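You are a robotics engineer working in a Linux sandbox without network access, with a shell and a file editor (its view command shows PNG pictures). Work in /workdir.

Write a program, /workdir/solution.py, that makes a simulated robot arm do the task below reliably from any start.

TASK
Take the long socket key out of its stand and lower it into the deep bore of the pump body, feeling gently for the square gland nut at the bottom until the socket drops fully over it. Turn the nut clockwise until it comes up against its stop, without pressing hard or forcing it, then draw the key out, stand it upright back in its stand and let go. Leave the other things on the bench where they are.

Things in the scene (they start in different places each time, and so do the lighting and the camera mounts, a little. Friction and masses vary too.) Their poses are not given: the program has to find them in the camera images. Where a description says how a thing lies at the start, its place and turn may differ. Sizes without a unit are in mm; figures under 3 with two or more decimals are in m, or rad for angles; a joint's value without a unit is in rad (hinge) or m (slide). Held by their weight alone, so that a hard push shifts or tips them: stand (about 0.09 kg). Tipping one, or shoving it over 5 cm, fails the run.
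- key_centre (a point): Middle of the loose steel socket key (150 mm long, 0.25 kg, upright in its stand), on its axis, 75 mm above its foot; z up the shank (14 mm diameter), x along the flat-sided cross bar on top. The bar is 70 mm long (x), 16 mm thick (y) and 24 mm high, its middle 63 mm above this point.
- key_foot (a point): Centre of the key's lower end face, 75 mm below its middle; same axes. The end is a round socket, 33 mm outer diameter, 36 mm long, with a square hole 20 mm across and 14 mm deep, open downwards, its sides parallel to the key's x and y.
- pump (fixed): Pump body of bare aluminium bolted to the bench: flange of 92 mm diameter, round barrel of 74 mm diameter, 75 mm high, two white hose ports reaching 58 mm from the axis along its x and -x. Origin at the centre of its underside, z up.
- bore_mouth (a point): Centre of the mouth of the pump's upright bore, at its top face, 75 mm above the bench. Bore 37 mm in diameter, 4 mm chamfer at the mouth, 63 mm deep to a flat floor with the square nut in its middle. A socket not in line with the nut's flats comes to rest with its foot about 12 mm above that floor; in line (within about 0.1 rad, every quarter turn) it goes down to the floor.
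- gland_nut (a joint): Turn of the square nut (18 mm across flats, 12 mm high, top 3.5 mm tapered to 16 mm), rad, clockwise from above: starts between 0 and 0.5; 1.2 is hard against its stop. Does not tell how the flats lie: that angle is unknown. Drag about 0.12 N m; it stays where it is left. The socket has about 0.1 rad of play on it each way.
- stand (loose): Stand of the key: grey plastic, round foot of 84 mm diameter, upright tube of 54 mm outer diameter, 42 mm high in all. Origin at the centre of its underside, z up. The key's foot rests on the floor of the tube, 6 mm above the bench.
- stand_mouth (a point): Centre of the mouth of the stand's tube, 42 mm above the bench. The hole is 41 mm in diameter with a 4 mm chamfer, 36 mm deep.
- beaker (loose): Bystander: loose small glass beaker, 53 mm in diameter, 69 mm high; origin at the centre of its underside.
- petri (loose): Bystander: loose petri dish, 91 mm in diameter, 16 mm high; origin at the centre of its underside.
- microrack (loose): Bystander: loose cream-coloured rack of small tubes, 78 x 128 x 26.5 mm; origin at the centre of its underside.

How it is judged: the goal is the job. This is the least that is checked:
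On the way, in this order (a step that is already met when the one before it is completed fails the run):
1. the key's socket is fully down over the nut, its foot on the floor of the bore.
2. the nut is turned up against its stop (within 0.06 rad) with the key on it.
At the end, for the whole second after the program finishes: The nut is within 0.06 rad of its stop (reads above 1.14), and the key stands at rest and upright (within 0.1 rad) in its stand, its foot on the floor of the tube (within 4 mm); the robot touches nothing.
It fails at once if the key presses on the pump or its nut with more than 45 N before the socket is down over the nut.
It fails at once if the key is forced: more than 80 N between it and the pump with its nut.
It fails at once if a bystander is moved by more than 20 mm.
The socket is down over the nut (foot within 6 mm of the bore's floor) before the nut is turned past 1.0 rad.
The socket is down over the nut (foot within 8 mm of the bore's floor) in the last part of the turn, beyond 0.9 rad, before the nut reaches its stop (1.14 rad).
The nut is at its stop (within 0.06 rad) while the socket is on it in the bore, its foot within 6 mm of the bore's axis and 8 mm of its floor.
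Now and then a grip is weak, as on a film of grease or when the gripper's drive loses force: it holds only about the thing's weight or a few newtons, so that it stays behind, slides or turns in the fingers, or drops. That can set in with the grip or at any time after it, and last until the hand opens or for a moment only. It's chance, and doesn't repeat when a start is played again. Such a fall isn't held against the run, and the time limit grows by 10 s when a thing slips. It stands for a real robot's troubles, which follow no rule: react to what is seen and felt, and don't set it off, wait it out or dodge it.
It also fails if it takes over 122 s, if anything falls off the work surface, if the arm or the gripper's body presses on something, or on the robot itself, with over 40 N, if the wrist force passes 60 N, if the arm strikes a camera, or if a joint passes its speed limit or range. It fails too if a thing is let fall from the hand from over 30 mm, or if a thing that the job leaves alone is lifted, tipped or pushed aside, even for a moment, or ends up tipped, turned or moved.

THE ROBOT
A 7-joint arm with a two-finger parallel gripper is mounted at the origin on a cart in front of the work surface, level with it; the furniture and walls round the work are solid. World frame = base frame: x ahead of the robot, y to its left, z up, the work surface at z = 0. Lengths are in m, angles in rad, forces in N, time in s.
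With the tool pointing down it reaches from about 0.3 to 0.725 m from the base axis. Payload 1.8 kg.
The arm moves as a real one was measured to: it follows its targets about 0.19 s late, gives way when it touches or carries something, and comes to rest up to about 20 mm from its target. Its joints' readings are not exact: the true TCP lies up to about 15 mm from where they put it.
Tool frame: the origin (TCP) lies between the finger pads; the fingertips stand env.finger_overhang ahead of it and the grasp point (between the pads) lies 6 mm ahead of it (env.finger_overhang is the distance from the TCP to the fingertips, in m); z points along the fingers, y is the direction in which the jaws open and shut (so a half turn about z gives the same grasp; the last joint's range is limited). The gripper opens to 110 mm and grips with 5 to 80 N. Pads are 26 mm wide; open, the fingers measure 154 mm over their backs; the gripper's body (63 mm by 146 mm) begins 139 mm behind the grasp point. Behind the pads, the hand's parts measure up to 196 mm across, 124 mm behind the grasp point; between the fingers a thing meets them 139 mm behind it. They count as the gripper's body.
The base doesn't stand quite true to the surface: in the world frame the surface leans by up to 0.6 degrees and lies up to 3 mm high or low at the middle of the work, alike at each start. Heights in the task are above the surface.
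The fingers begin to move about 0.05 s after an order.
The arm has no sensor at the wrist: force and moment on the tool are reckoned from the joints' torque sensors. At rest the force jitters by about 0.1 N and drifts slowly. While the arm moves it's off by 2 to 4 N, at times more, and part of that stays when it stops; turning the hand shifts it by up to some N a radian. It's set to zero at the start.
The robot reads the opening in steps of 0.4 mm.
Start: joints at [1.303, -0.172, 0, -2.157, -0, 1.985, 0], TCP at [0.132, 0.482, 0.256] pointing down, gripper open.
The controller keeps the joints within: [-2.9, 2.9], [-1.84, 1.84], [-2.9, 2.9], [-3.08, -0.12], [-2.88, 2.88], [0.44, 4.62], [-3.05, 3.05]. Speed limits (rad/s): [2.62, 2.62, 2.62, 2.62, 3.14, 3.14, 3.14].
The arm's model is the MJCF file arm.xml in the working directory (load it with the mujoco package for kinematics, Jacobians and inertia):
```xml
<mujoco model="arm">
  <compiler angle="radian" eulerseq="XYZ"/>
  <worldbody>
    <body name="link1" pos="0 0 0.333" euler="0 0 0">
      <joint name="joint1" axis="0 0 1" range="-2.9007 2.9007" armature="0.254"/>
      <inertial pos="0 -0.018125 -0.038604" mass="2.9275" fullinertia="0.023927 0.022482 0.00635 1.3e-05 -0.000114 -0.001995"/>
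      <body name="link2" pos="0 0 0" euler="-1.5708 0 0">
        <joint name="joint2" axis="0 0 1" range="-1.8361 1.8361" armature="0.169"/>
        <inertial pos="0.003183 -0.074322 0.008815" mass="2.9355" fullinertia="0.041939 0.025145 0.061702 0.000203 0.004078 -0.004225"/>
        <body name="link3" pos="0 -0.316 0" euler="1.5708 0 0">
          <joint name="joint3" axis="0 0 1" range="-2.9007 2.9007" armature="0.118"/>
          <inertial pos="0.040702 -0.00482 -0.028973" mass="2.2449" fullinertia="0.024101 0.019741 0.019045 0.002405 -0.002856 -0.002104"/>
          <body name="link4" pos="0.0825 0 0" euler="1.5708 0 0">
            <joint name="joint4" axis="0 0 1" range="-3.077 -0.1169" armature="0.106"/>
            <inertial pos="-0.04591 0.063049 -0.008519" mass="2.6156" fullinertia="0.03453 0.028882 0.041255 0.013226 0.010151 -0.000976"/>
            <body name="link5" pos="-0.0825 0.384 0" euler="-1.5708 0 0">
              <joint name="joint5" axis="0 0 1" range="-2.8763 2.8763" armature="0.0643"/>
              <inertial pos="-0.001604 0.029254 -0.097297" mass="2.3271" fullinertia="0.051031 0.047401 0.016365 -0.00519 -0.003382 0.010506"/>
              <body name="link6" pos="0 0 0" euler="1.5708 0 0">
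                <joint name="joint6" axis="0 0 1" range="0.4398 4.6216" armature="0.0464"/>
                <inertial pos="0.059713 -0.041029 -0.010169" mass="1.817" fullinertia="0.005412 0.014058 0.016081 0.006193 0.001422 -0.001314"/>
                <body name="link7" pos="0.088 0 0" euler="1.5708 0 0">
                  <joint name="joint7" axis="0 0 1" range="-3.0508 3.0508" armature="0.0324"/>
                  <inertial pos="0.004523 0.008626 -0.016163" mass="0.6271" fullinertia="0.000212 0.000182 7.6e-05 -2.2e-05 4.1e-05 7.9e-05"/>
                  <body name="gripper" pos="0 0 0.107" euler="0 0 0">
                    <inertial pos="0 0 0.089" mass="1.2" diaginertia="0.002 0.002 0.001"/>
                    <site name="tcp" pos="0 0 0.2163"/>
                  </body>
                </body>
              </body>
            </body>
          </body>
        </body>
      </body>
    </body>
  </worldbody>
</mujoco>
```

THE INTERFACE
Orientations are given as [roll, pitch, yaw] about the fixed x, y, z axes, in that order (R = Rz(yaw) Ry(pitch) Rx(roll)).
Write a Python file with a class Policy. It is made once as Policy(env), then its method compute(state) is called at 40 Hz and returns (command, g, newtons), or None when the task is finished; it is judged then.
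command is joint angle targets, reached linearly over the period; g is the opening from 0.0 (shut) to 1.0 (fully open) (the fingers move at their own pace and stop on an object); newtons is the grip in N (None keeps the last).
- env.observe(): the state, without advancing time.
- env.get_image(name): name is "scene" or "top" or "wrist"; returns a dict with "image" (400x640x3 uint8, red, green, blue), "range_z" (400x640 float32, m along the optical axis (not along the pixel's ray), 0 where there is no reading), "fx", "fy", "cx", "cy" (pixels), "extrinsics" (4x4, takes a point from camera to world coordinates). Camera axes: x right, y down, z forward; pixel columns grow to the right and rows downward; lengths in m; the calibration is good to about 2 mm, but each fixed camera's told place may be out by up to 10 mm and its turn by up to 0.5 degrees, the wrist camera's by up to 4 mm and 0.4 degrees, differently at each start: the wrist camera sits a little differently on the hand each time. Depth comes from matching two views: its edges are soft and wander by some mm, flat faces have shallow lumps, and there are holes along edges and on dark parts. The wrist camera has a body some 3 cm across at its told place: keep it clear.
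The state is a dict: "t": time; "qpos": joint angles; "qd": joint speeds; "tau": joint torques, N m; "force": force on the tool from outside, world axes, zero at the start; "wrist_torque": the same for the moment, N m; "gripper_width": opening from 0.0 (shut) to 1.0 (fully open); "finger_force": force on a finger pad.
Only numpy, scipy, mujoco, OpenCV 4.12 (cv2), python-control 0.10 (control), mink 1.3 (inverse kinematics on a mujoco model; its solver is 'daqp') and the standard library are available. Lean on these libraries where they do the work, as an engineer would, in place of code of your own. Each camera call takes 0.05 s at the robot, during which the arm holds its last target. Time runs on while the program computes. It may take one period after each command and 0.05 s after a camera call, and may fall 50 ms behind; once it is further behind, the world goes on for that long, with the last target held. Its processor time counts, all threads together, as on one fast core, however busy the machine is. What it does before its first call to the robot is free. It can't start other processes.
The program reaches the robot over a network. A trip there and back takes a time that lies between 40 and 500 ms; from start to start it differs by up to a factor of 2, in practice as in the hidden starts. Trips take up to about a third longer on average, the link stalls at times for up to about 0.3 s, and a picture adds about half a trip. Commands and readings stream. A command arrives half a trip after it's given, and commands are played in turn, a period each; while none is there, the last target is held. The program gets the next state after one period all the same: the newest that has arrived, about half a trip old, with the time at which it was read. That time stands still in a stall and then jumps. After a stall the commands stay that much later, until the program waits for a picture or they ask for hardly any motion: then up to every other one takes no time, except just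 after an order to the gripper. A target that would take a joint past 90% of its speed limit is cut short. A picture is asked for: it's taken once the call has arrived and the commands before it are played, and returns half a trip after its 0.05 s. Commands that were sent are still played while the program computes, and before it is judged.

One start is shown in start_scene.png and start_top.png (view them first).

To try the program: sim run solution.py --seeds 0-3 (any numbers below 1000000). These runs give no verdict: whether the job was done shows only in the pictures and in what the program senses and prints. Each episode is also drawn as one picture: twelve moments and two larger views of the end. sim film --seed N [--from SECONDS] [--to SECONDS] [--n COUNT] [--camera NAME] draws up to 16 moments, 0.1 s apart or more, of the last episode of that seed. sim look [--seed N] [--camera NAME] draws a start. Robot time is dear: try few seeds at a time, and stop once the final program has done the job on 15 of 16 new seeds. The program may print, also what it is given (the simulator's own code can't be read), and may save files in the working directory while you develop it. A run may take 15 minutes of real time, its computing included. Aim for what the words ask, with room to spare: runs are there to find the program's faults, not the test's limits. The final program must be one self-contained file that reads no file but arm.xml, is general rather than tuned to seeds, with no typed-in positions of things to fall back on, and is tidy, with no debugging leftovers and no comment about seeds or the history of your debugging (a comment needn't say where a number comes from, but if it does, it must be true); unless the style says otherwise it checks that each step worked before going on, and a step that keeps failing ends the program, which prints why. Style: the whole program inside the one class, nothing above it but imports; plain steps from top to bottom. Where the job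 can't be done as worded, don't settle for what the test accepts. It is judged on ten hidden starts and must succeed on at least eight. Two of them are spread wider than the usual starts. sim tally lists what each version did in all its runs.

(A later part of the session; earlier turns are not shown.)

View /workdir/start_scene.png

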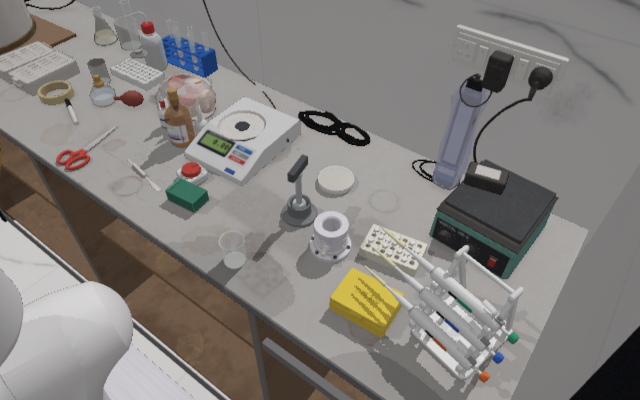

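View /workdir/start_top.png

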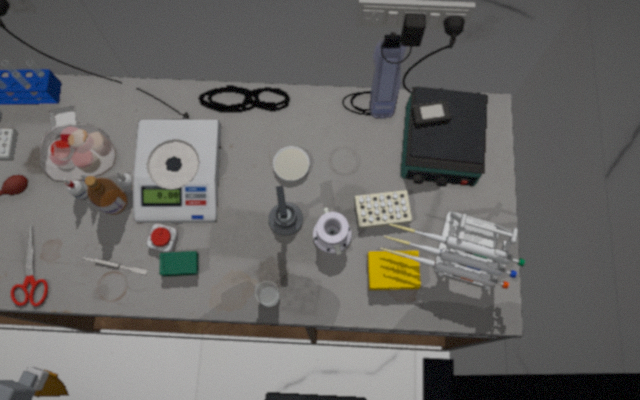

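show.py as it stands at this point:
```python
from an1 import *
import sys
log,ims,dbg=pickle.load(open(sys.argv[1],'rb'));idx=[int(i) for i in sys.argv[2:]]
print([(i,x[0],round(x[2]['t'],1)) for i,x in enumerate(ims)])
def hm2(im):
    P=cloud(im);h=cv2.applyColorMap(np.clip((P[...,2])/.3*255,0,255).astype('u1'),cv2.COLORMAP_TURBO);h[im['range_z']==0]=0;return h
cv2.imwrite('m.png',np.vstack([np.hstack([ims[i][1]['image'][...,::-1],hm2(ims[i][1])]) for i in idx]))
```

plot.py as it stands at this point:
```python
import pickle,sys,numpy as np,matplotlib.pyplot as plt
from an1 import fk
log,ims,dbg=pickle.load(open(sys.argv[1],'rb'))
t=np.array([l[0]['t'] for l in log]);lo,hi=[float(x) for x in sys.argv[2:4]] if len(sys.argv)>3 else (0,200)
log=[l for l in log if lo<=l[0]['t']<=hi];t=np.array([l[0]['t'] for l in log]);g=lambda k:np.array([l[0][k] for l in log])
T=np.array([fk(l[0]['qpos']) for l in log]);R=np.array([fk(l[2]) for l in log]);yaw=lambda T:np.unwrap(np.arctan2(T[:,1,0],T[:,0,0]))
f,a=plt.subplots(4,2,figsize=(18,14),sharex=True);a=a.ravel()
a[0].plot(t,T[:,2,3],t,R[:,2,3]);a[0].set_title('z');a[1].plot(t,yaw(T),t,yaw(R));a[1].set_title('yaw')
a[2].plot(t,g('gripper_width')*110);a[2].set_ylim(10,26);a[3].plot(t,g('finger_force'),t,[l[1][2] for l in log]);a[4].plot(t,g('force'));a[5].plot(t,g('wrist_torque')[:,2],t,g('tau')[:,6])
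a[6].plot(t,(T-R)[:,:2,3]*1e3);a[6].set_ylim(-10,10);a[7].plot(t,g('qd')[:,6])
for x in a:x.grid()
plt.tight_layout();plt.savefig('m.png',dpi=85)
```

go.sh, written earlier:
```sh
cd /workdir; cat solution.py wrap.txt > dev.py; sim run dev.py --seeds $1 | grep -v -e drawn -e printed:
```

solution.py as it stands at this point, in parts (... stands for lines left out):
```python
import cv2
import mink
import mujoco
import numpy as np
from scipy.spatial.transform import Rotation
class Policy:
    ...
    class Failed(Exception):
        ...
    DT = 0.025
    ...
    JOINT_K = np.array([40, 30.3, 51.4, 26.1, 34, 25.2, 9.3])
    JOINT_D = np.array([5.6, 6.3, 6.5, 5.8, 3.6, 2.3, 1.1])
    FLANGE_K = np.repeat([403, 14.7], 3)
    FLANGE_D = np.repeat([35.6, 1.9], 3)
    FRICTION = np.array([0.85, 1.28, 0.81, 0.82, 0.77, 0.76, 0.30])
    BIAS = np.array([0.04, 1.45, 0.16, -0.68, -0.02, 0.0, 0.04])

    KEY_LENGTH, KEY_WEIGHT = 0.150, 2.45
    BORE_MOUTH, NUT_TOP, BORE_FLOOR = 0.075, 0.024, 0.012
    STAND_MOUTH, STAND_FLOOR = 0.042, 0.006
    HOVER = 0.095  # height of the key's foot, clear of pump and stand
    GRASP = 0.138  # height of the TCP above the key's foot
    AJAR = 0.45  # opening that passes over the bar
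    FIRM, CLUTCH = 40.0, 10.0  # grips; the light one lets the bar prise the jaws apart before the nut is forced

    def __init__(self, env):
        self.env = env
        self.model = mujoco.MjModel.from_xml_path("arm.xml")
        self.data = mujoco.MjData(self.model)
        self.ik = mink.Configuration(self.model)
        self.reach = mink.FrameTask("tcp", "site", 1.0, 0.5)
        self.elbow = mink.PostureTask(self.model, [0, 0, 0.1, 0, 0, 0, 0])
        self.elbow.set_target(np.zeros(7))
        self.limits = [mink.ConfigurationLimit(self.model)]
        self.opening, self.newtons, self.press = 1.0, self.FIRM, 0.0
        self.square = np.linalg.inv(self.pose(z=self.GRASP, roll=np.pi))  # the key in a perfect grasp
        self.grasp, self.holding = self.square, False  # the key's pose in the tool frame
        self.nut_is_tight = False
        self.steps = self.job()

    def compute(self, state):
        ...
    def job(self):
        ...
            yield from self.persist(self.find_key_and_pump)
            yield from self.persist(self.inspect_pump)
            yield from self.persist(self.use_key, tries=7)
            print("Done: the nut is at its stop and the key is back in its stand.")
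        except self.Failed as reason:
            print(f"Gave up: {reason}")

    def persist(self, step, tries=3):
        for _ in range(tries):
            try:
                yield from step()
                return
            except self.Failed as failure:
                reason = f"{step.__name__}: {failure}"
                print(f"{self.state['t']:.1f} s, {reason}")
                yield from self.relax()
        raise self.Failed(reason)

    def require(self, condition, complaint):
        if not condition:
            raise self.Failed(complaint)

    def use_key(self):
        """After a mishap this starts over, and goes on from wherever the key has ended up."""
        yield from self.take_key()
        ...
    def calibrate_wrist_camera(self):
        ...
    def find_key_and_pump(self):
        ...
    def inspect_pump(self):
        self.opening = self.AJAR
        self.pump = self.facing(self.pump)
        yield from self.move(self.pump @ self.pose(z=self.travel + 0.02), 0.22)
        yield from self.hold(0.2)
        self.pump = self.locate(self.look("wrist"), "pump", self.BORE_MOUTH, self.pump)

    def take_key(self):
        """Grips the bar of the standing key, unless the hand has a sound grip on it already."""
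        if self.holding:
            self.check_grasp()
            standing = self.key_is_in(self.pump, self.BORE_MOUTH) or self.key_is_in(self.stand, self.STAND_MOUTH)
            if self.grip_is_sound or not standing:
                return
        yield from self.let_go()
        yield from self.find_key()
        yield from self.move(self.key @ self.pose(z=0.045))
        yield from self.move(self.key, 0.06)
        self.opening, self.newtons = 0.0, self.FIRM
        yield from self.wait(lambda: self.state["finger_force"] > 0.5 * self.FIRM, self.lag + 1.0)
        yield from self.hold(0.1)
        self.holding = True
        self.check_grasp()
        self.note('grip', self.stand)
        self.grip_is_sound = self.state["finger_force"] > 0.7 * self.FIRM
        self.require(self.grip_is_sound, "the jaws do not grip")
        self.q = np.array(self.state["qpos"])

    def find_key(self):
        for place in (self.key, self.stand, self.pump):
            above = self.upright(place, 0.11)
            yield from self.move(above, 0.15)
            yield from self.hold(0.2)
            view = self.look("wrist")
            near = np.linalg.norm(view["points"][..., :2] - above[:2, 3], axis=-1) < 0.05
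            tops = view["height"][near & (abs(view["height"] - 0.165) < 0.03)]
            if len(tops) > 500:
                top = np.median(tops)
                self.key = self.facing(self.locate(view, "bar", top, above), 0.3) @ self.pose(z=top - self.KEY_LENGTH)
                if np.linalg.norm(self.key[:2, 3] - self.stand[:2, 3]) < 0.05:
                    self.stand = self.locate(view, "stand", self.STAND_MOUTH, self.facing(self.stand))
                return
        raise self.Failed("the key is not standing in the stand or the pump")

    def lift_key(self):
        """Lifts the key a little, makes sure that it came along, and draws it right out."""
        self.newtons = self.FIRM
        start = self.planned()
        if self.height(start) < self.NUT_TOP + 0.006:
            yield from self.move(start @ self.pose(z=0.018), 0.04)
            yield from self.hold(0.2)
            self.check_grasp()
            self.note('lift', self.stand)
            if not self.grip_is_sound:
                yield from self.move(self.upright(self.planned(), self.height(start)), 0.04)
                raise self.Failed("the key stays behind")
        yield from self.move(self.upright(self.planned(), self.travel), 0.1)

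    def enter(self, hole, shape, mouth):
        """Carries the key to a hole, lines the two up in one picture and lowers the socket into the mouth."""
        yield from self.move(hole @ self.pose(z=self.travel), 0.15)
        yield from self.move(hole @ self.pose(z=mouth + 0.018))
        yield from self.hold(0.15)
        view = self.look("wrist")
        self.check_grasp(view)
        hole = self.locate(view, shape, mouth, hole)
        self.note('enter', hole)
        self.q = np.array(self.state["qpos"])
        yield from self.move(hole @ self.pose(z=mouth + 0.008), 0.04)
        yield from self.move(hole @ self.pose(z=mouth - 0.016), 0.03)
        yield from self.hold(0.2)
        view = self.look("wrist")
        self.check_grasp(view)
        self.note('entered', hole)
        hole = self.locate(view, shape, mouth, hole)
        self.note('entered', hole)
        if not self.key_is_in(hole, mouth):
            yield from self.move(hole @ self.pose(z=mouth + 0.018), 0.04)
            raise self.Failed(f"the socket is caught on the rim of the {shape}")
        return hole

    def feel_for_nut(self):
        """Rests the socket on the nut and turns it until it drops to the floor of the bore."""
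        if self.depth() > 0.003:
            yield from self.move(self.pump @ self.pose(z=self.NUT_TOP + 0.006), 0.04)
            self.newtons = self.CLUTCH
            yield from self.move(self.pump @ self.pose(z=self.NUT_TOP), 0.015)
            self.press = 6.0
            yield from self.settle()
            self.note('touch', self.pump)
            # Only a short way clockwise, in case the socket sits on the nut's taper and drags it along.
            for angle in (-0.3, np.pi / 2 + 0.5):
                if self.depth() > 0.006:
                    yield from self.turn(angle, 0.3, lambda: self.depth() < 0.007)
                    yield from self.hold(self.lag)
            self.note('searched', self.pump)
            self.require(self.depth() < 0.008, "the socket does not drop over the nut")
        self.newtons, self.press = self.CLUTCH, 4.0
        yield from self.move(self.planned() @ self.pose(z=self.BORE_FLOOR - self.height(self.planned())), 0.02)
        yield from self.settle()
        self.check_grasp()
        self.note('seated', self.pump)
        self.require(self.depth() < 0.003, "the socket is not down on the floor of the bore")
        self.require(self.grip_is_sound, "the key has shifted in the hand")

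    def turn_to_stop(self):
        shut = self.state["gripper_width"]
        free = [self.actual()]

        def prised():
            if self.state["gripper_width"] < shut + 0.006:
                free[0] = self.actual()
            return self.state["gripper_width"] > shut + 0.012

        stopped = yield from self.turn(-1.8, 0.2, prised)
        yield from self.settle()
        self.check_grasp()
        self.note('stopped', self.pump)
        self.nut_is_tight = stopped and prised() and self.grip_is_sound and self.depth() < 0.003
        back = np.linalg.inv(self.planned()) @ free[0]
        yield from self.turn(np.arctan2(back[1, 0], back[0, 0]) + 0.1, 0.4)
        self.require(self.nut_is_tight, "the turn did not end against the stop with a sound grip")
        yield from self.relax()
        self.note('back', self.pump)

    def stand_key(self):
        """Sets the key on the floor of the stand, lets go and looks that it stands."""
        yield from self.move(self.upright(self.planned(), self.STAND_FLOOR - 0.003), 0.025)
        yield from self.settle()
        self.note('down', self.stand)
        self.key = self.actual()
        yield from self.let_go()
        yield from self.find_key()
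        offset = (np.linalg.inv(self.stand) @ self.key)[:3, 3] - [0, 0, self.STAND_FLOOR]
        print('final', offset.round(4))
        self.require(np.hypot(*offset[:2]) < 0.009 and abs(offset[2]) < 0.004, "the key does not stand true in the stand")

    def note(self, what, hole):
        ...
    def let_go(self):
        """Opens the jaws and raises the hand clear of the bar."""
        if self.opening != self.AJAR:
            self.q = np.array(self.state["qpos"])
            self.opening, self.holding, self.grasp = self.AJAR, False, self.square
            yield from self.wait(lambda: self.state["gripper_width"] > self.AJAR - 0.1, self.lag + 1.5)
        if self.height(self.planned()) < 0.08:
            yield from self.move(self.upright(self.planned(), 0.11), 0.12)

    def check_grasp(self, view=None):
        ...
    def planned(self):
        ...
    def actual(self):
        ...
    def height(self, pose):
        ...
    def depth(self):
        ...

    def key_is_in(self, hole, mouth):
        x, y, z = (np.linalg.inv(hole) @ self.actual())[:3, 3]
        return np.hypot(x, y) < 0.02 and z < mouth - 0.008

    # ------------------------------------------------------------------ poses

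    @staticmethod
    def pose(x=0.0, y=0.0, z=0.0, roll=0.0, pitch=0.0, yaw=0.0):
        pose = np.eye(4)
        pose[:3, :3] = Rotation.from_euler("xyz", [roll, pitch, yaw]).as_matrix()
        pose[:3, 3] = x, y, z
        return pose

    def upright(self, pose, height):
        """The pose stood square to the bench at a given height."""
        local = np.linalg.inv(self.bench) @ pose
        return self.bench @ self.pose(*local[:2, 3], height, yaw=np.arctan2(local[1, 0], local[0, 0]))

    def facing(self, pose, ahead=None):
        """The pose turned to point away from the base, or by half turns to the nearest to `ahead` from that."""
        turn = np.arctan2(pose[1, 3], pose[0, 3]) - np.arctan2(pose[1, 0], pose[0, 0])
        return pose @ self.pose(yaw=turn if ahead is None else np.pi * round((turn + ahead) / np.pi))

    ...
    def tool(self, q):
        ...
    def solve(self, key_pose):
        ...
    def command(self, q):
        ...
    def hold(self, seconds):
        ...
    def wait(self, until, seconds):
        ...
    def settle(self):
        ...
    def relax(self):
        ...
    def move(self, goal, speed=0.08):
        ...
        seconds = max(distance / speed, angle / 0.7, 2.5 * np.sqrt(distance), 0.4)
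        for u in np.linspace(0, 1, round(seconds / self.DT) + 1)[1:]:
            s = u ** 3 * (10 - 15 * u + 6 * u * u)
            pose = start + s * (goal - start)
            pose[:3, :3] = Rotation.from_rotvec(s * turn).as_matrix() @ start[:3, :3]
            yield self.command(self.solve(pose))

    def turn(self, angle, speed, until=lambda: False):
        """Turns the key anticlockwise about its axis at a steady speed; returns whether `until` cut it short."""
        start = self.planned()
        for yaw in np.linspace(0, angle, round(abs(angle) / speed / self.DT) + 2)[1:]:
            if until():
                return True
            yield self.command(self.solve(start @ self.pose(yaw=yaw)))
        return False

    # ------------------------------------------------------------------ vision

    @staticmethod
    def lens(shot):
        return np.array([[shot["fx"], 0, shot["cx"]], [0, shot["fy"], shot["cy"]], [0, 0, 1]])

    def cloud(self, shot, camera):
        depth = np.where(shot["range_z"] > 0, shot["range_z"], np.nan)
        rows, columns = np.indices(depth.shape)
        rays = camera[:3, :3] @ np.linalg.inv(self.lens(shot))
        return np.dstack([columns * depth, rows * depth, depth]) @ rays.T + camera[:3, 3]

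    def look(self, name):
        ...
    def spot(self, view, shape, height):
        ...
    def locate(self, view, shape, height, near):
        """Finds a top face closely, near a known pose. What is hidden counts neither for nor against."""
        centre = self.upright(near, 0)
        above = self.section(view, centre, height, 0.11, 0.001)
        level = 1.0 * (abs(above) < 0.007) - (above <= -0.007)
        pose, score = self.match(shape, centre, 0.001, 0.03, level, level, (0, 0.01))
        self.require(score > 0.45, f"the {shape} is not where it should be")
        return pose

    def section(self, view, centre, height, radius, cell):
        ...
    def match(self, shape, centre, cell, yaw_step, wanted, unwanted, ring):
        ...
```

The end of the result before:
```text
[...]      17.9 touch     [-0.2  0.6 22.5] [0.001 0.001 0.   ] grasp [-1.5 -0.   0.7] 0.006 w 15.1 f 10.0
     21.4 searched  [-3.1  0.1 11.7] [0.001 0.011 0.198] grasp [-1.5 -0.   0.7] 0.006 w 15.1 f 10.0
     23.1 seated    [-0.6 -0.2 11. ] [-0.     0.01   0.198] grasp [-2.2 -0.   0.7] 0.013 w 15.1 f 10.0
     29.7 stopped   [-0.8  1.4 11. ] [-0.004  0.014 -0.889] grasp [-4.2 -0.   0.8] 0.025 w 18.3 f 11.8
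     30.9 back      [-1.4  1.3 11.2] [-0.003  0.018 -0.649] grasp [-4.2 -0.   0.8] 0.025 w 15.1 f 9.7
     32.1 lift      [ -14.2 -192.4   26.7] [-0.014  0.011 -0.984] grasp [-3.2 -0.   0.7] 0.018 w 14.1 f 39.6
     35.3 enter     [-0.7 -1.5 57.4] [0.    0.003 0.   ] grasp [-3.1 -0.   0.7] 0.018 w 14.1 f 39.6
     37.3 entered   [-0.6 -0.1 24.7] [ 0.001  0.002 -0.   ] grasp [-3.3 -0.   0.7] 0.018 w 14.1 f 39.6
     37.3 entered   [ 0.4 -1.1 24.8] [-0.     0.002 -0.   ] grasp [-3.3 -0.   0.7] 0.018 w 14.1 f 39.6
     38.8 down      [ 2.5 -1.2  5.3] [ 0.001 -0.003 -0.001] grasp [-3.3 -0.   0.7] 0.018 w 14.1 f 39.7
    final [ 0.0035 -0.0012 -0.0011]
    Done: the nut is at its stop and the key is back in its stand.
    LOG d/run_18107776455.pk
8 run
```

```bash
cd /workdir; python show.py d/run_18003816956.pk 8 9 10 11 12 13; cp m.png m2.png; python plot.py d/run_18003816956.pk 14 41; ls -t pics | head
```

View /workdir/m.png

View /workdir/m2.png

```text
[(0, 'wrist', 0.4), (1, 'top', 0.9), (2, 'wrist', 4.2), (3, 'wrist', 5.7), (4, 'wrist', 8.9), (5, 'wrist', 10.1), (6, 'wrist', 12.8), (7, 'wrist', 14.8), (8, 'wrist', 21.3), (9, 'wrist', 22.3), (10, 'wrist', 24.7), (11, 'wrist', 27.6), (12, 'wrist', 28.7), (13, 'wrist', 38.0), (14, 'wrist', 40.3), (15, 'wrist', 43.2), (16, 'wrist', 45.1), (17, 'wrist', 49.0)]
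film_27_21.png
film_27_20.png
film_27_19.png
film_27_18.png
film_27_17.png
film_27_16.png
film_27_15.png
film_27_14.png
film_19_13.png
film_19_12.png
```

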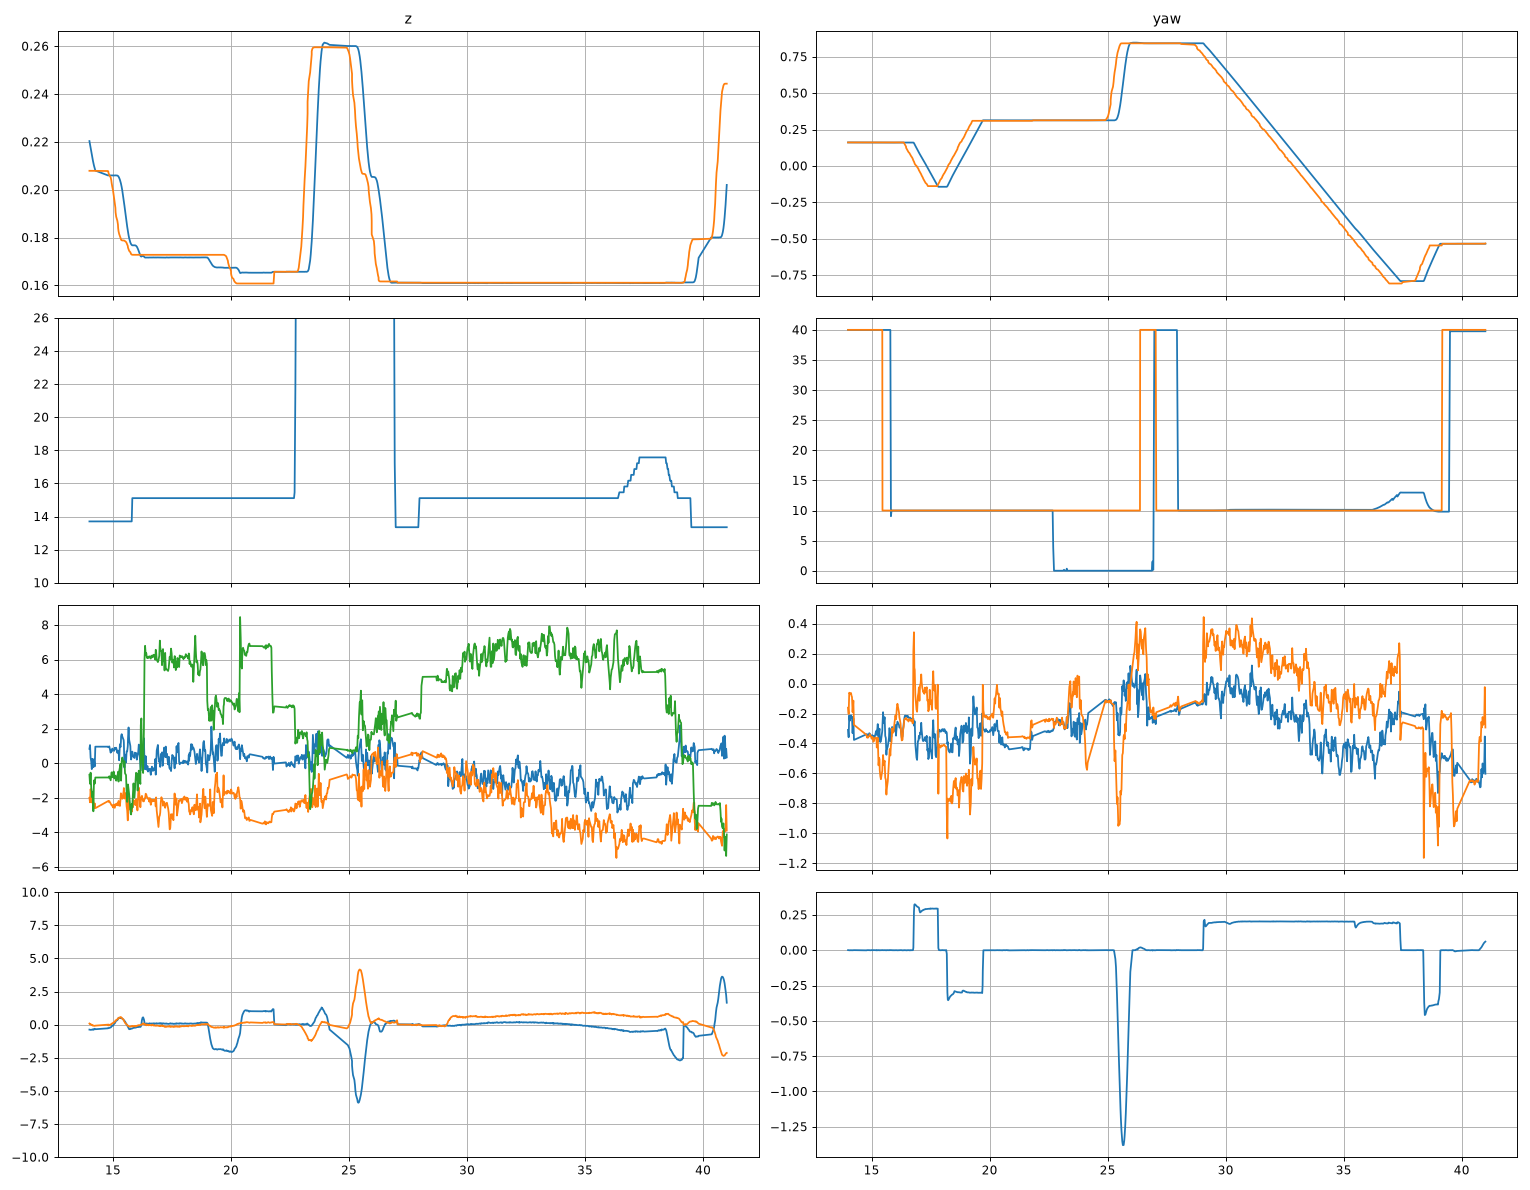

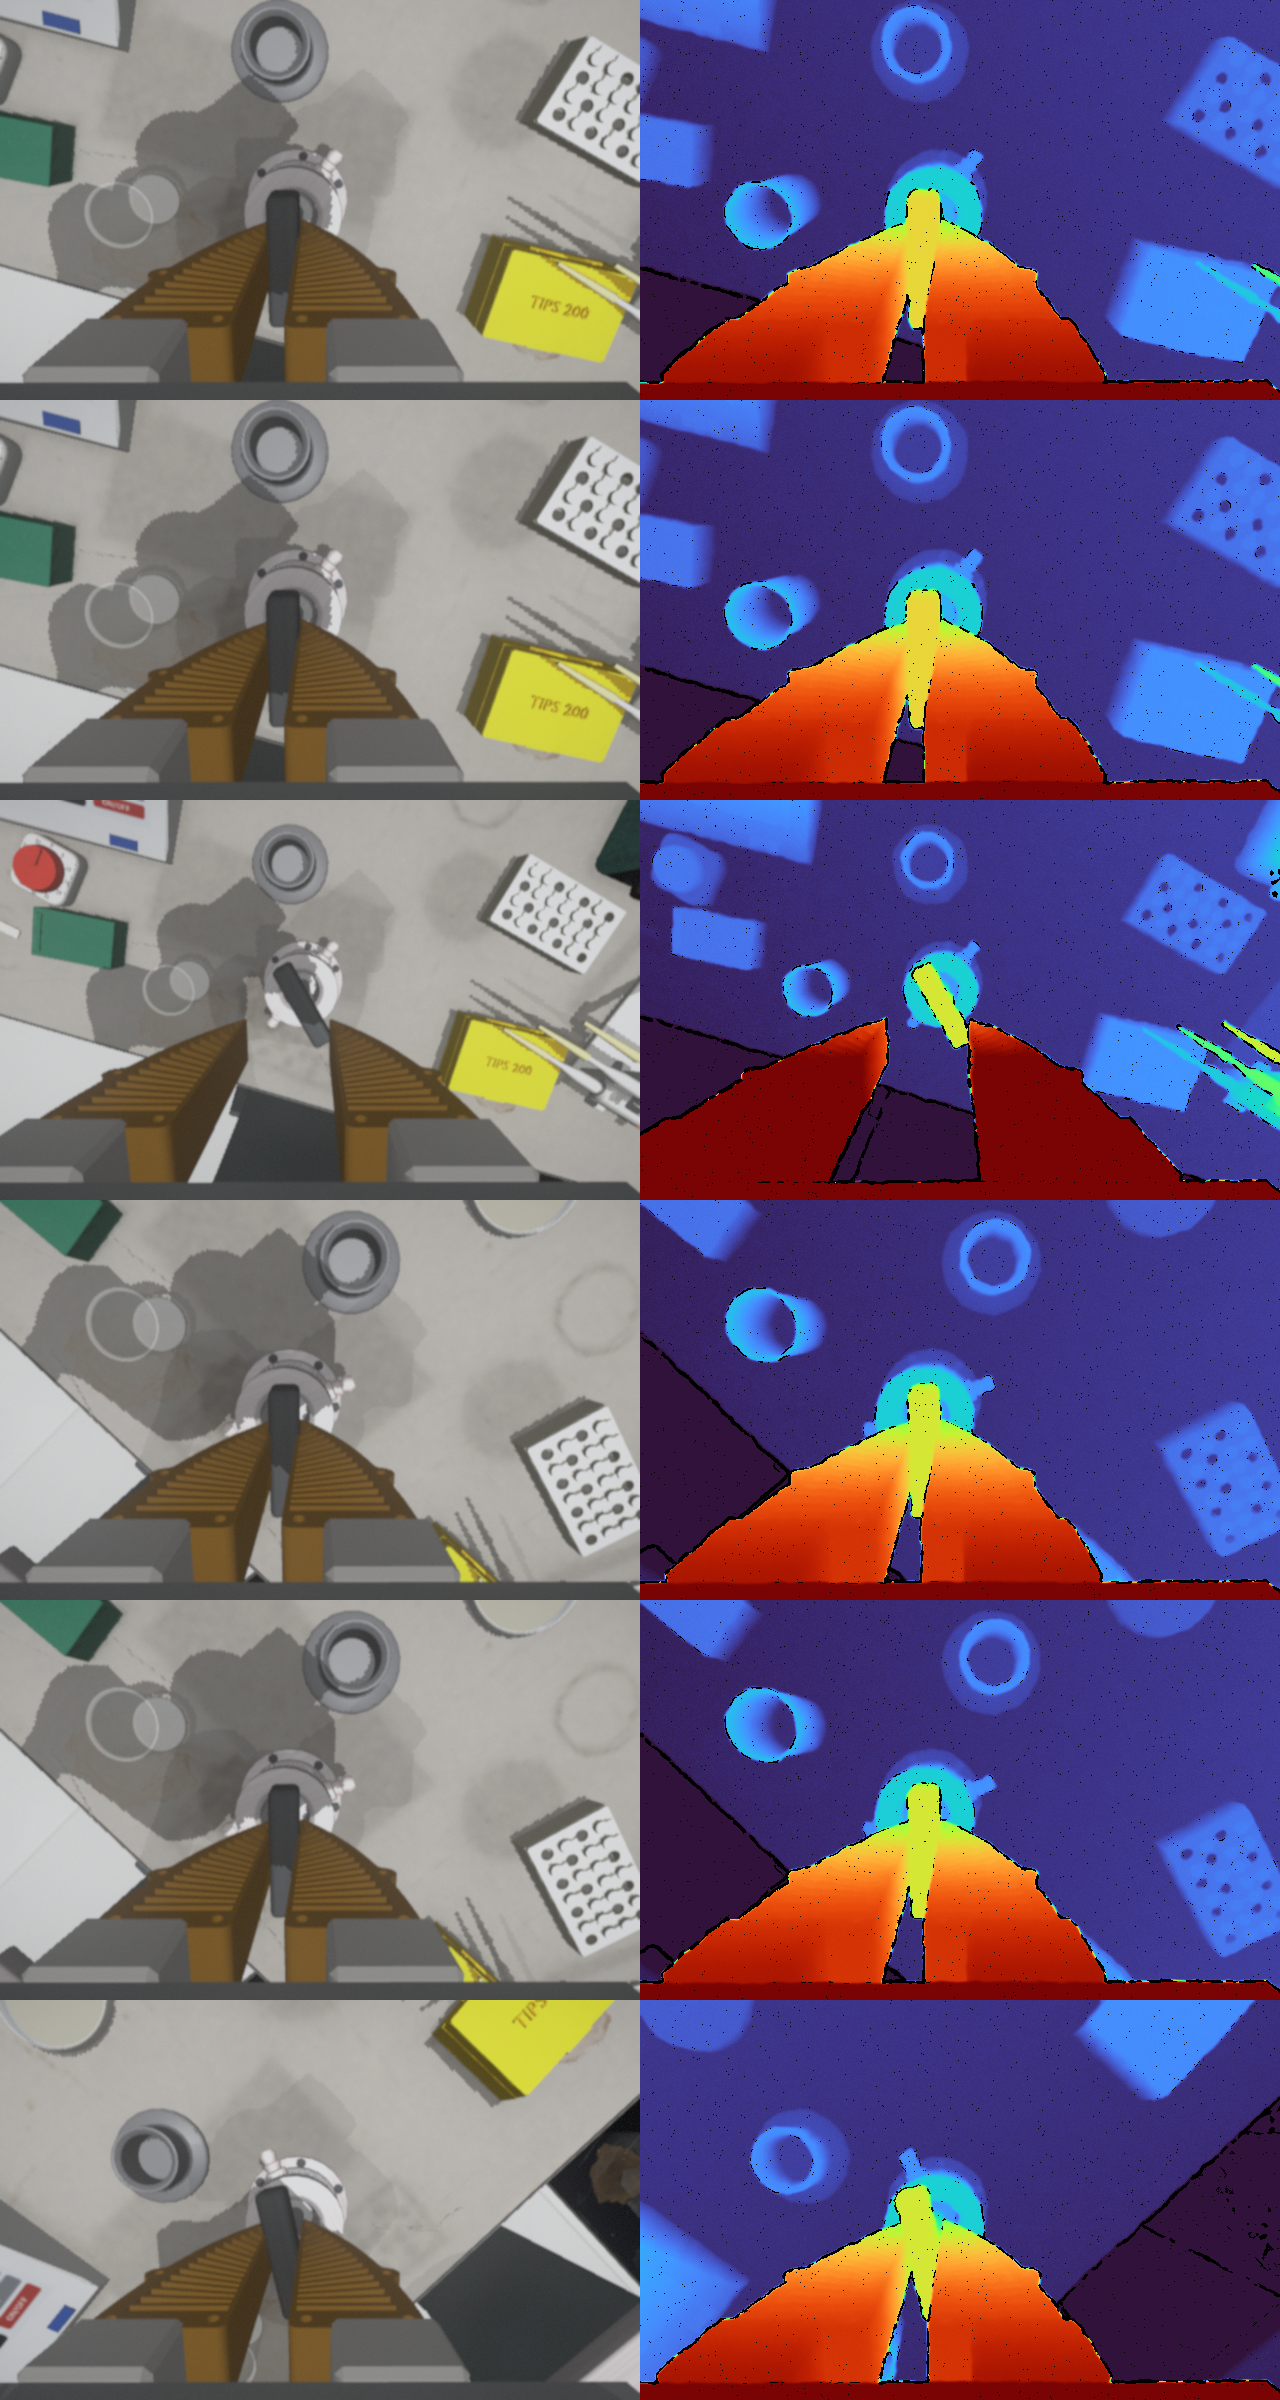

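```bash
cd /workdir; cat > ed.py <<'E'
s=open('solution.py').read()
def rep(a,b):
    global s
    assert s.count(a)==1,a
    s=s.replace(a,b)
def between(a,b,new):
    global s
    i=s.index(a);j=s.index(b,i);s=s[:i]+new+s[j:]
def save(): open('solution.py','w').write(s)
E
python - <<'E'
from ed import *
rep("HOVER = 0.095","HOVER = 0.105")
rep("        self.nut_is_tight = False\n","        self.clutch, self.turned, self.nut_is_tight = self.CLUTCH, 0.0, False\n")
between('    def persist','    def require','''    def persist(self, step, tries=3):
        for attempt in range(tries):
            try:
                if attempt:
                    yield from self.relax()
                yield from step()
                return
            except self.Failed as failure:
                reason = str(failure)
                print(f"At {self.state['t']:.1f} s: {reason}.")
        raise self.Failed(reason)

''')
between('    def find_key(self)','    def enter','''    def find_key(self):
        """Looks down on the key where it was last seen, in the stand and in the pump."""
        for place in (self.key, self.stand, self.pump):
            above = self.upright(place, self.travel)
            yield from self.move(above, 0.15)
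            yield from self.hold(0.2)
            view = self.look("wrist")
            near = np.linalg.norm(view["points"][..., :2] - above[:2, 3], axis=-1) < 0.05
            tops = view["height"][near & (abs(view["height"] - 0.165) < 0.03)]
            if len(tops) > 500:
                break
        else:
            raise self.Failed("the key is not standing in the stand or the pump")
        top = np.median(tops)
        bar = self.facing(self.locate(view, "bar", top, above), 0.3) @ self.pose(z=top)
        if np.linalg.norm(bar[:2, 3] - self.stand[:2, 3]) < 0.06:
            self.stand = self.locate(view, "stand", self.STAND_MOUTH, self.facing(self.stand))
        # A bar further from a hole's axis than the socket's clearance allows belongs to a leaning key.
        for hole, clearance in ((self.stand, 0.006), (self.pump, 0.004)):
            x, y = (np.linalg.inv(bar) @ hole @ [0, 0, top, 1])[:2]
            if clearance < np.hypot(x, y) < 0.045:
                bar = bar @ self.pose(roll=y / self.KEY_LENGTH, pitch=-x / self.KEY_LENGTH)
        self.key = bar @ self.pose(z=-self.KEY_LENGTH)

    def lift_key(self):
        """Lifts the key a little and then right out; sets it down again if it does not come along."""
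        self.newtons = self.FIRM
        start = self.planned()
        floor = self.height(start)
        if floor > self.STAND_MOUTH:
            yield from self.move(self.upright(start, self.travel))
            return
        for height, speed in ((floor + 0.018, 0.04), (self.travel, 0.1)):
            yield from self.move(self.upright(start, height), speed)
            yield from self.hold(0.1)
            self.check_grasp()
            self.note('lift', self.stand)
            if not self.grip_is_sound:
                yield from self.move(self.upright(start, self.height(self.planned())), 0.04)
                yield from self.move(self.upright(start, floor), 0.05)
                raise self.Failed("the key slides in the hand")

''')
rep('''        self.require(self.grip_is_sound, "the jaws do not grip")
        self.q = np.array(self.state["qpos"])
''','''        self.q = np.array(self.state["qpos"])
        self.require(self.grip_is_sound, "the jaws do not grip")
        if self.key[2, :3] @ self.bench[2, :3] < np.cos(0.02):
            yield from self.move(self.upright(self.planned(), self.height(self.planned())), 0.02)
'''.replace("self.key[2, :3] @ self.bench[2, :3]","self.key[:3, 2] @ self.bench[:3, 2]"))
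rep('''            yield from self.move(self.pump @ self.pose(z=self.NUT_TOP + 0.006), 0.04)
            self.newtons = self.CLUTCH
''','''            yield from self.move(self.over(self.pump, self.NUT_TOP + 0.006), 0.04)
            yield from self.move(self.pump @ self.pose(z=self.NUT_TOP + 0.006))
            self.newtons = self.clutch
''')
rep('''        self.newtons, self.press = self.CLUTCH, 4.0
        yield from self.move(self.planned() @ self.pose(z=self.BORE_FLOOR - self.height(self.planned())), 0.02)
''','''        self.newtons, self.press = self.clutch, 4.0
        yield from self.move(self.over(self.pump, self.BORE_FLOOR), 0.02)
''')
between('    def turn_to_stop','    def stand_key','''    def turn_to_stop(self):
        """Turns clockwise until the stop makes the bar prise the jaws apart, then eases back into the play."""
        self.nut_is_tight = False
        shut, start = self.state["gripper_width"], self.actual()

        def prised():
            return (self.state["gripper_width"] - shut) * self.STROKE

        yield from self.turn(-1.8, 0.2, lambda: prised() > 0.0013)
        yield from self.settle()
        self.check_grasp()
        self.note('stopped', self.pump)
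        stopped = prised() > 0.0013 and self.grip_is_sound and self.depth() < 0.003
        twist = max(prised(), 0) / 0.02  # the bar bears on the pads' edges, about 20 mm apart
        self.turned += self.yaw(np.linalg.inv(self.actual()) @ start) - twist
        yield from self.turn(twist + 0.1, 0.4)
        self.require(stopped, "the turn did not end against the stop with a sound grip")
        if self.turned < 0.6 and self.clutch == self.CLUTCH:
            self.clutch = 1.4 * self.CLUTCH
            raise self.Failed("the nut stuck sooner than its stop can come")
        self.nut_is_tight = True
        yield from self.relax()
        self.note('back', self.pump)
        print('turned', self.turned)

''')
rep("    AJAR = 0.45","    STROKE = 0.110\n    AJAR = 0.45")
rep('''self.pose(*local[:2, 3], height, yaw=np.arctan2(local[1, 0], local[0, 0]))
''','''self.pose(*local[:2, 3], height, yaw=self.yaw(local))

    def over(self, hole, height):
        """The key's pose on a hole's axis at a given height, turned as it is now."""
        return hole @ self.pose(z=height, yaw=self.yaw(np.linalg.inv(hole) @ self.planned()))
''')
rep("- np.arctan2(pose[1, 0], pose[0, 0])","- self.yaw(pose)")
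rep('''    def upright(self''','''    @staticmethod
    def yaw(pose):
        return np.arctan2(pose[1, 0], pose[0, 0])

    def upright(self''')
rep('''        if self.height(self.planned()) < 0.08:
            yield from self.move(self.upright(self.planned(), 0.11), 0.12)
''','''        if self.height(self.planned()) < self.HOVER - 0.01:
            yield from self.move(self.upright(self.planned(), self.travel), 0.12)
''')
rep("self.pose(z=self.travel + 0.02), 0.22)","self.pose(x=-0.01, z=self.travel + 0.01), 0.22)")
rep("height, 0.11, 0.001)","height, 0.12, 0.001)")
between('    def turn(self','    # ------------------------------------------------------------------ vision','''    def turn(self, angle, speed, until=lambda: False):
        """Turns the key about its axis at a steady speed, anticlockwise for a positive angle."""
        start = self.planned()
        for yaw in np.linspace(0, angle, round(abs(angle) / speed / self.DT) + 2)[1:]:
            if until():
                return
            yield self.command(self.solve(start @ self.pose(yaw=yaw)))

''')
save()
E
sh go.sh 22-29 > o.txt; grep -v -e entered -e ' back' -e ' down' -e ' touch' o.txt
```

```text
seed 22: ran (45.78 s, 0.59 s of it while the program computed)
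  peaks (forces smoothed over 0.04 s; joint_speed as a share of its limit): {'wrist_N': 4.6, 'joint_speed': 0.33}
      9.1 grip      [-0.5 -0.1  6.1] [0.    0.002 0.134] grasp [-1.3 -0.   0.5] 0.002 w 13.7 f 40.0
     10.2 lift      [-0.1  0.2 27.2] [ 0.002 -0.002  0.134] grasp [-1.3 -0.   0.5] 0.002 w 13.7 f 40.0
     11.6 lift      [-4.000e-01 -1.000e-01  1.074e+02] [ 0.001 -0.001  0.134] grasp [-1.3 -0.   0.5] 0.003 w 13.7 f 40.0
     13.9 enter     [-0.  -1.1 92.3] [ 0.001 -0.001  0.   ] grasp [-1.4 -0.   0.5] 0.001 w 13.7 f 40.0
     22.3 searched  [-2.9 -0.4 12.8] [0.006 0.008 0.556] grasp [-1.1 -0.   0.5] -0.0 w 15.1 f 10.0
     24.0 seated    [-0.4 -1.  12.4] [0.002 0.008 0.585] grasp [-2.2 -0.   0.6] 0.007 w 15.1 f 10.0
     32.3 stopped   [-0.9  0.6 12.3] [-0.005  0.02  -0.852] grasp [-3.8 -0.   0.8] 0.025 w 18.3 f 11.8
    turned 1.2786790566224848
     34.5 lift      [ 39.3 189.7  34.4] [ 0.005 -0.008 -0.274] grasp [-3.3 -0.   0.7] 0.018 w 13.7 f 39.6
     35.9 lift      [ 39.1 189.  109.2] [ 0.005 -0.001 -0.275] grasp [-3.  -0.   0.7] 0.017 w 13.7 f 39.6
     38.4 enter     [ 0.5 -1.2 58.2] [-0.     0.002  0.   ] grasp [-3.5 -0.   0.7] 0.017 w 13.7 f 39.6
    final [0.0013 0.     0.    ]
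    LOG d/run_18425512728.pk
seed 23: ran (51.85 s, 0.62 s of it while the program computed)
  peaks (forces smoothed over 0.04 s; joint_speed as a share of its limit): {'wrist_N': 5.47, 'joint_speed': 0.39}
     11.1 grip      [-1.2  1.1  5.3] [-0.002  0.005 -0.777] grasp [-1.3 -0.   1.2] 0.004 w 13.7 f 40.0
     12.3 lift      [-2.   0.8 24. ] [-0.     0.003 -0.778] grasp [-1.4 -0.   1.2] 0.005 w 13.7 f 40.0
     14.0 lift      [ -1.5   0.2 103. ] [-0.003  0.001 -0.778] grasp [-1.2 -0.   1.1] 0.003 w 13.7 f 40.0
     16.9 enter     [ 0.3 -0.1 90.9] [-0.001  0.006  0.001] grasp [-1.6 -0.   1.1] 0.007 w 13.7 f 40.0
     26.1 searched  [-2.  -0.1 11.7] [0.004 0.008 0.702] grasp [-1.2 -0.   1.1] 0.004 w 15.1 f 10.0
     28.0 seated    [-0.  -0.7 11.4] [0.    0.008 0.707] grasp [-2.2 -0.   1.2] 0.009 w 15.1 f 10.0
     36.3 stopped   [ 0.   0.4 11.4] [-0.004  0.009 -0.7  ] grasp [-2.8 -0.   1.3] 0.015 w 18.6 f 12.0
    turned 1.230341391915487
     38.9 lift      [ -17.6 -253.9   27.5] [-0.008 -0.001 -0.855] grasp [-2.5 -0.   1.2] 0.013 w 14.1 f 39.5
     40.6 lift      [ -19.2 -252.6  102.8] [-0.012  0.003 -0.856] grasp [-2.5 -0.   1.2] 0.012 w 14.1 f 39.5
     43.7 enter     [-0.7 -1.7 57.1] [0.004 0.004 0.   ] grasp [-2.7 -0.   1.2] 0.012 w 14.1 f 39.5
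    final [ 0.0019 -0.0002 -0.0006]
    LOG d/run_18437309111.pk
seed 24: ran (37.53 s, 0.51 s of it while the program computed)
  peaks (forces smoothed over 0.04 s; joint_speed as a share of its limit): {'wrist_N': 5.36, 'joint_speed': 0.44}
      8.3 grip      [-1.2  0.1  5.6] [0.001 0.005 0.092] grasp [-0.2 -0.   0.8] 0.005 w 13.7 f 40.0
      9.4 lift      [-0.8  0.2 25.2] [ 0.001 -0.     0.092] grasp [-0.3 -0.   0.7] 0.005 w 13.7 f 40.0
     10.7 lift      [ -0.9  -0.  106.1] [ 0.    -0.001  0.092] grasp [-0.1 -0.   0.7] 0.004 w 13.7 f 40.0
     12.8 enter     [-0.3 -0.  91.8] [ 0.001  0.001 -0.   ] grasp [-0.1 -0.   0.7] 0.003 w 13.7 f 40.0
     16.5 searched  [-2.9  0.2 13.6] [ 0.001  0.009 -0.   ] grasp [-0.2 -0.   0.7] 0.006 w 15.1 f 10.0
     18.1 seated    [-0.7  0.1 11.8] [ 0.001  0.005 -0.   ] grasp [-1.3 -0.   0.8] 0.01 w 15.1 f 10.0
     24.4 stopped   [-0.5  0.3 11.8] [ 0.     0.008 -1.042] grasp [-2.1 -0.   0.8] 0.017 w 18.6 f 12.2
    turned 0.8663172618705728
     26.7 lift      [-31.3 162.5  33.6] [ 0.004 -0.006 -0.494] grasp [-1.5 -0.   0.8] 0.011 w 14.1 f 39.6
     28.0 lift      [-31.9 162.2 108.5] [ 0.004  0.001 -0.494] grasp [-1.3 -0.   0.8] 0.013 w 14.1 f 39.6
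     30.3 enter     [ 0.9 -1.1 57.9] [0.    0.002 0.002] grasp [-1.1 -0.   0.8] 0.013 w 14.1 f 39.6
    final [ 0.0019 -0.001  -0.0002]
    LOG d/run_18420905357.pk
seed 25: ran (64.59 s, 0.92 s of it while the program computed)
  peaks (forces smoothed over 0.04 s; joint_speed as a share of its limit): {'wrist_N': 6.08, 'joint_speed': 0.42}
      9.5 grip      [-1.9  0.2  6.1] [-0.001  0.004 -0.332] grasp [-0.8 -0.   0.9] 0.003 w 13.7 f 40.0
     10.4 lift      [-1.3 -0.3 26.8] [ 0.001 -0.002 -0.332] grasp [-0.6 -0.   1. ] 0.002 w 13.7 f 40.0
     11.7 lift      [ -1.9  -0.6 106.9] [-0.     0.001 -0.333] grasp [-0.5 -0.   1. ] 0.004 w 13.7 f 40.0
     14.4 enter     [ 0.2 -0.1 92.4] [-0.    -0.     0.001] grasp [-0.6 -0.   1. ] 0.003 w 13.7 f 40.0
     18.7 searched  [-2.   0.3 19. ] [ 0.     0.006 -0.014] grasp [-1.1 -0.   1. ] 0.006 w 15.1 f 10.0
     20.1 seated    [ 0.8  0.4 23.6] [ 0.001  0.024 -0.014] grasp [-3.9 -0.   7.3] 0.036 w 14.8 f 10.0
     25.4 grip      [ -89.3 -253.2   22.8] [-0.016  0.051 -0.564] grasp [ 0.1 -0.   1.3] -0.003 w 13.4 f 40.0
     28.4 searched  [-2.1  0.3 18.8] [0.    0.006 0.001] grasp [ 0.1 -0.   1.3] -0.003 w 14.8 f 10.0
     29.9 seated    [-0.3  0.5 23.9] [0.001 0.02  0.002] grasp [-1.1 -0.  13.2] 0.018 w 14.4 f 10.0
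     35.1 grip      [ -89.6 -253.    22.9] [-0.015  0.057 -0.518] grasp [-0.4 -0.   1.2] -0.001 w 13.4 f 40.0
     39.1 searched  [-2.3  0.5 17.1] [-0.002  0.007 -0.266] grasp [-0.4 -0.   1.2] -0.001 w 15.1 f 10.1
     40.5 seated    [-0.6  0.7 12.3] [ 0.     0.006 -0.266] grasp [-1.4 -0.   1.2] 0.005 w 15.1 f 10.1
     50.2 stopped   [ 0.6  0.1 12.2] [-1.000e-03 -3.000e-03 -2.016e+00] grasp [ 0.  -0.   1.3] -0.003 w 17.6 f 13.3
    turned 1.6264189492994905
     52.3 lift      [ -89.4 -252.5   30.2] [-2.000e-03 -1.800e-02 -2.305e+00] grasp [-0.3 -0.   1.2] -0.002 w 13.4 f 39.8
     53.4 lift      [ -90.  -251.3  106.2] [-2.000e-03 -2.000e-02 -2.306e+00] grasp [-0.4 -0.   1.2] -0.003 w 13.4 f 39.8
     57.9 enter     [ 1.3 -0.6 58.6] [-0.001  0.     0.   ] grasp [-0.2 -0.   1.2] -0.003 w 13.4 f 39.8
    final [ 0.0013 -0.0011  0.0001]
    LOG d/run_18520041790.pk
seed 26: ran (48.64 s, 0.59 s of it while the program computed)
  peaks (forces smoothed over 0.04 s; joint_speed as a share of its limit): {'wrist_N': 5.97, 'joint_speed': 0.42}
     10.1 grip      [-0.1 -0.8  5.8] [0.001 0.006 0.025] grasp [ 0.2 -0.   1. ] 0.005 w 13.7 f 40.0
     11.3 lift      [ 0.  -1.2 23.5] [ 0.    -0.001  0.024] grasp [ 0.5 -0.   1. ] 0.002 w 13.7 f 40.0
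     12.9 lift      [ -0.4  -1.3 104.8] [-0.001  0.003  0.024] grasp [ 0.3 -0.   1. ] 0.004 w 13.7 f 40.0
     15.4 enter     [-0.6 -0.3 90.3] [-0.     0.003 -0.   ] grasp [ 0.6 -0.   1. ] 0.004 w 13.7 f 40.0
     20.7 searched  [-2.9  0.3 14.6] [-0.001  0.009 -0.294] grasp [ 0.8 -0.   1. ] 0.002 w 15.1 f 10.0
     22.6 seated    [ 0.4  0.2 11.8] [ 0.     0.003 -0.305] grasp [ 0.1 -0.   1.1] 0.004 w 15.1 f 10.0
     32.3 stopped   [ 0.8  1.4 11.8] [ 1.000e-03  1.400e-02 -1.946e+00] grasp [-1.  -0.   1.2] 0.013 w 19.3 f 12.4
    turned 1.4296063347388392
     35.0 lift      [-159.9 -117.6   30.9] [ 1.000e-03 -7.000e-03 -1.901e+00] grasp [-0.7 -0.   1.1] 0.011 w 14.1 f 39.2
     36.5 lift      [-161.5 -117.1  105.7] [-1.000e-03 -4.000e-03 -1.901e+00] grasp [-0.4 -0.   1.1] 0.01 w 14.1 f 39.2
     40.7 enter     [-1.  -0.3 56.3] [0.001 0.006 0.001] grasp [-0.5 -0.   1.1] 0.012 w 14.1 f 39.2
    final [ 0.0016 -0.0013 -0.0002]
    LOG d/run_18529085697.pk
seed 27: ran (41.63 s, 0.78 s of it while the program computed)
  peaks (forces smoothed over 0.04 s; joint_speed as a share of its limit): {'wrist_N': 5.66, 'joint_speed': 0.37}
      8.2 grip      [0.  0.4 5.4] [0.    0.    0.028] grasp [-1.7 -0.   0.7] -0.0 w 13.7 f 40.0
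      9.2 lift      [-0.8  0.3 24.3] [0.001 0.003 0.028] grasp [-2.2 -0.   0.6] 0.001 w 13.7 f 40.0
     10.5 lift      [ -0.7   0.3 105.4] [0.001 0.001 0.028] grasp [-2.2 -0.   0.7] 0.001 w 13.7 f 40.0
     12.4 enter     [-0.5 -1.3 90.4] [0.    0.003 0.   ] grasp [-2.  -0.   0.6] 0.001 w 13.7 f 40.0
     20.0 searched  [-3.2 -0.5 11.8] [0.005 0.009 0.424] grasp [-2.3 -0.   0.7] 0.002 w 15.1 f 10.0
     21.4 seated    [-0.7 -0.9 11.7] [0.002 0.005 0.459] grasp [-3.2 -0.   0.7] 0.005 w 15.1 f 10.0
     28.9 stopped   [-0.2  1.8 11.5] [-0.002  0.011 -0.868] grasp [-4.  -0.   0.8] 0.013 w 17.6 f 11.5
    turned 1.2034310013162743
     30.9 lift      [ 70.1 147.9  30.9] [ 0.001  0.003 -0.416] grasp [-3.9 -0.   0.7] 0.012 w 13.7 f 39.8
     32.1 lift      [ 70.  147.3 106.3] [ 0.001  0.001 -0.416] grasp [-3.7 -0.   0.7] 0.009 w 13.7 f 39.8
     34.4 enter     [-0.6 -1.5 56.7] [-0.     0.001 -0.   ] grasp [-3.3 -0.   0.7] 0.008 w 13.7 f 39.8
    final [ 0.0014 -0.0022 -0.0003]
    LOG d/run_18527256625.pk
seed 28: ran (38.72 s, 0.68 s of it while the program computed)
  peaks (forces smoothed over 0.04 s; joint_speed as a share of its limit): {'wrist_N': 4.42, 'joint_speed': 0.42}
      8.7 grip      [-0.4  0.7  5.1] [0.001 0.007 0.238] grasp [-0.6 -0.   0.4] 0.006 w 13.7 f 40.0
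      9.8 lift      [ 0.2  0.8 24.7] [ 0.001 -0.002  0.237] grasp [-0.6 -0.   0.4] 0.006 w 13.7 f 40.0
     11.1 lift      [-1.000e-01  5.000e-01  1.056e+02] [ 0.    -0.001  0.237] grasp [-0.3 -0.   0.4] 0.005 w 13.7 f 40.0
     13.0 enter     [ 0.8  0.7 91.5] [ 0.    -0.    -0.003] grasp [ 0.1 -0.   0.3] 0.004 w 13.7 f 40.0
     16.7 searched  [-1.8  0.4 12.1] [0.001 0.007 0.   ] grasp [ 0.2 -0.   0.3] 0.002 w 15.1 f 10.0
     18.2 seated    [ 0.5  0.4 11.7] [0.001 0.004 0.   ] grasp [-0.7 -0.   0.4] 0.007 w 15.1 f 10.0
     25.4 stopped   [ 1.   1.1 11.5] [ 0.002  0.004 -1.229] grasp [-1.2 -0.   0.4] 0.007 w 17.9 f 11.6
    turned 1.0890990339703406
     27.5 lift      [100.8 -76.9  26.7] [-0.013 -0.    -1.105] grasp [-1.5 -0.   0.3] 0.01 w 13.7 f 39.8
     28.7 lift      [101.4 -76.8 102.5] [-0.012 -0.006 -1.106] grasp [-1.1 -0.   0.3] 0.007 w 13.7 f 39.8
     31.4 enter     [-0.2 -1.5 58.3] [0.002 0.002 0.001] grasp [-1.1 -0.   0.4] 0.008 w 13.7 f 39.8
    final [ 0.0014 -0.0003 -0.0005]
    LOG d/run_18532176760.pk
seed 29: ran (43.75 s, 0.5 s of it while the program computed)
  peaks (forces smoothed over 0.04 s; joint_speed as a share of its limit): {'wrist_N': 4.26, 'joint_speed': 0.38}
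      9.4 grip      [-0.3 -0.2  5.4] [0.001 0.    0.058] grasp [ 0.1 -0.   1. ] -0.0 w 13.7 f 40.0
     10.4 lift      [ 0.5 -0.7 24.3] [ 0.    -0.002  0.057] grasp [-0.1 -0.   1. ] -0.001 w 13.7 f 40.0
     11.8 lift      [  0.5  -0.8 105.4] [-0.001 -0.001  0.057] grasp [ 0.1 -0.   1. ] -0.001 w 13.7 f 40.0
     14.1 enter     [ 0.8 -0.  92. ] [ 0.     0.001 -0.   ] grasp [-0.1 -0.   1. ] -0.001 w 13.7 f 40.0
     22.0 searched  [-2.7  0.5 13.3] [0.006 0.008 0.486] grasp [ 0. -0.  1.] -0.001 w 15.1 f 10.0
     23.6 seated    [-0.2  0.2 11.7] [0.003 0.006 0.504] grasp [-0.7 -0.   1.1] 0.004 w 15.1 f 10.0
     30.5 stopped   [-0.2  0.3 11.6] [-0.003  0.008 -0.674] grasp [-1.1 -0.   1.1] 0.008 w 17.9 f 11.9
    turned 1.0375123144762255
     32.7 lift      [-141.3 -112.1   31.9] [-0.003 -0.002 -0.653] grasp [-0.9 -0.   1. ] 0.005 w 13.7 f 39.8
     33.9 lift      [-141.7 -112.1  107.2] [-0.004 -0.001 -0.653] grasp [-0.9 -0.   1. ] 0.004 w 13.7 f 39.8
     36.4 enter     [ 0.2 -0.4 58. ] [0.001 0.002 0.001] grasp [-0.7 -0.   1. ] 0.004 w 13.7 f 39.8
    final [ 0.0013  0.0007 -0.0004]
    LOG d/run_18623535460.pk
8 run
```

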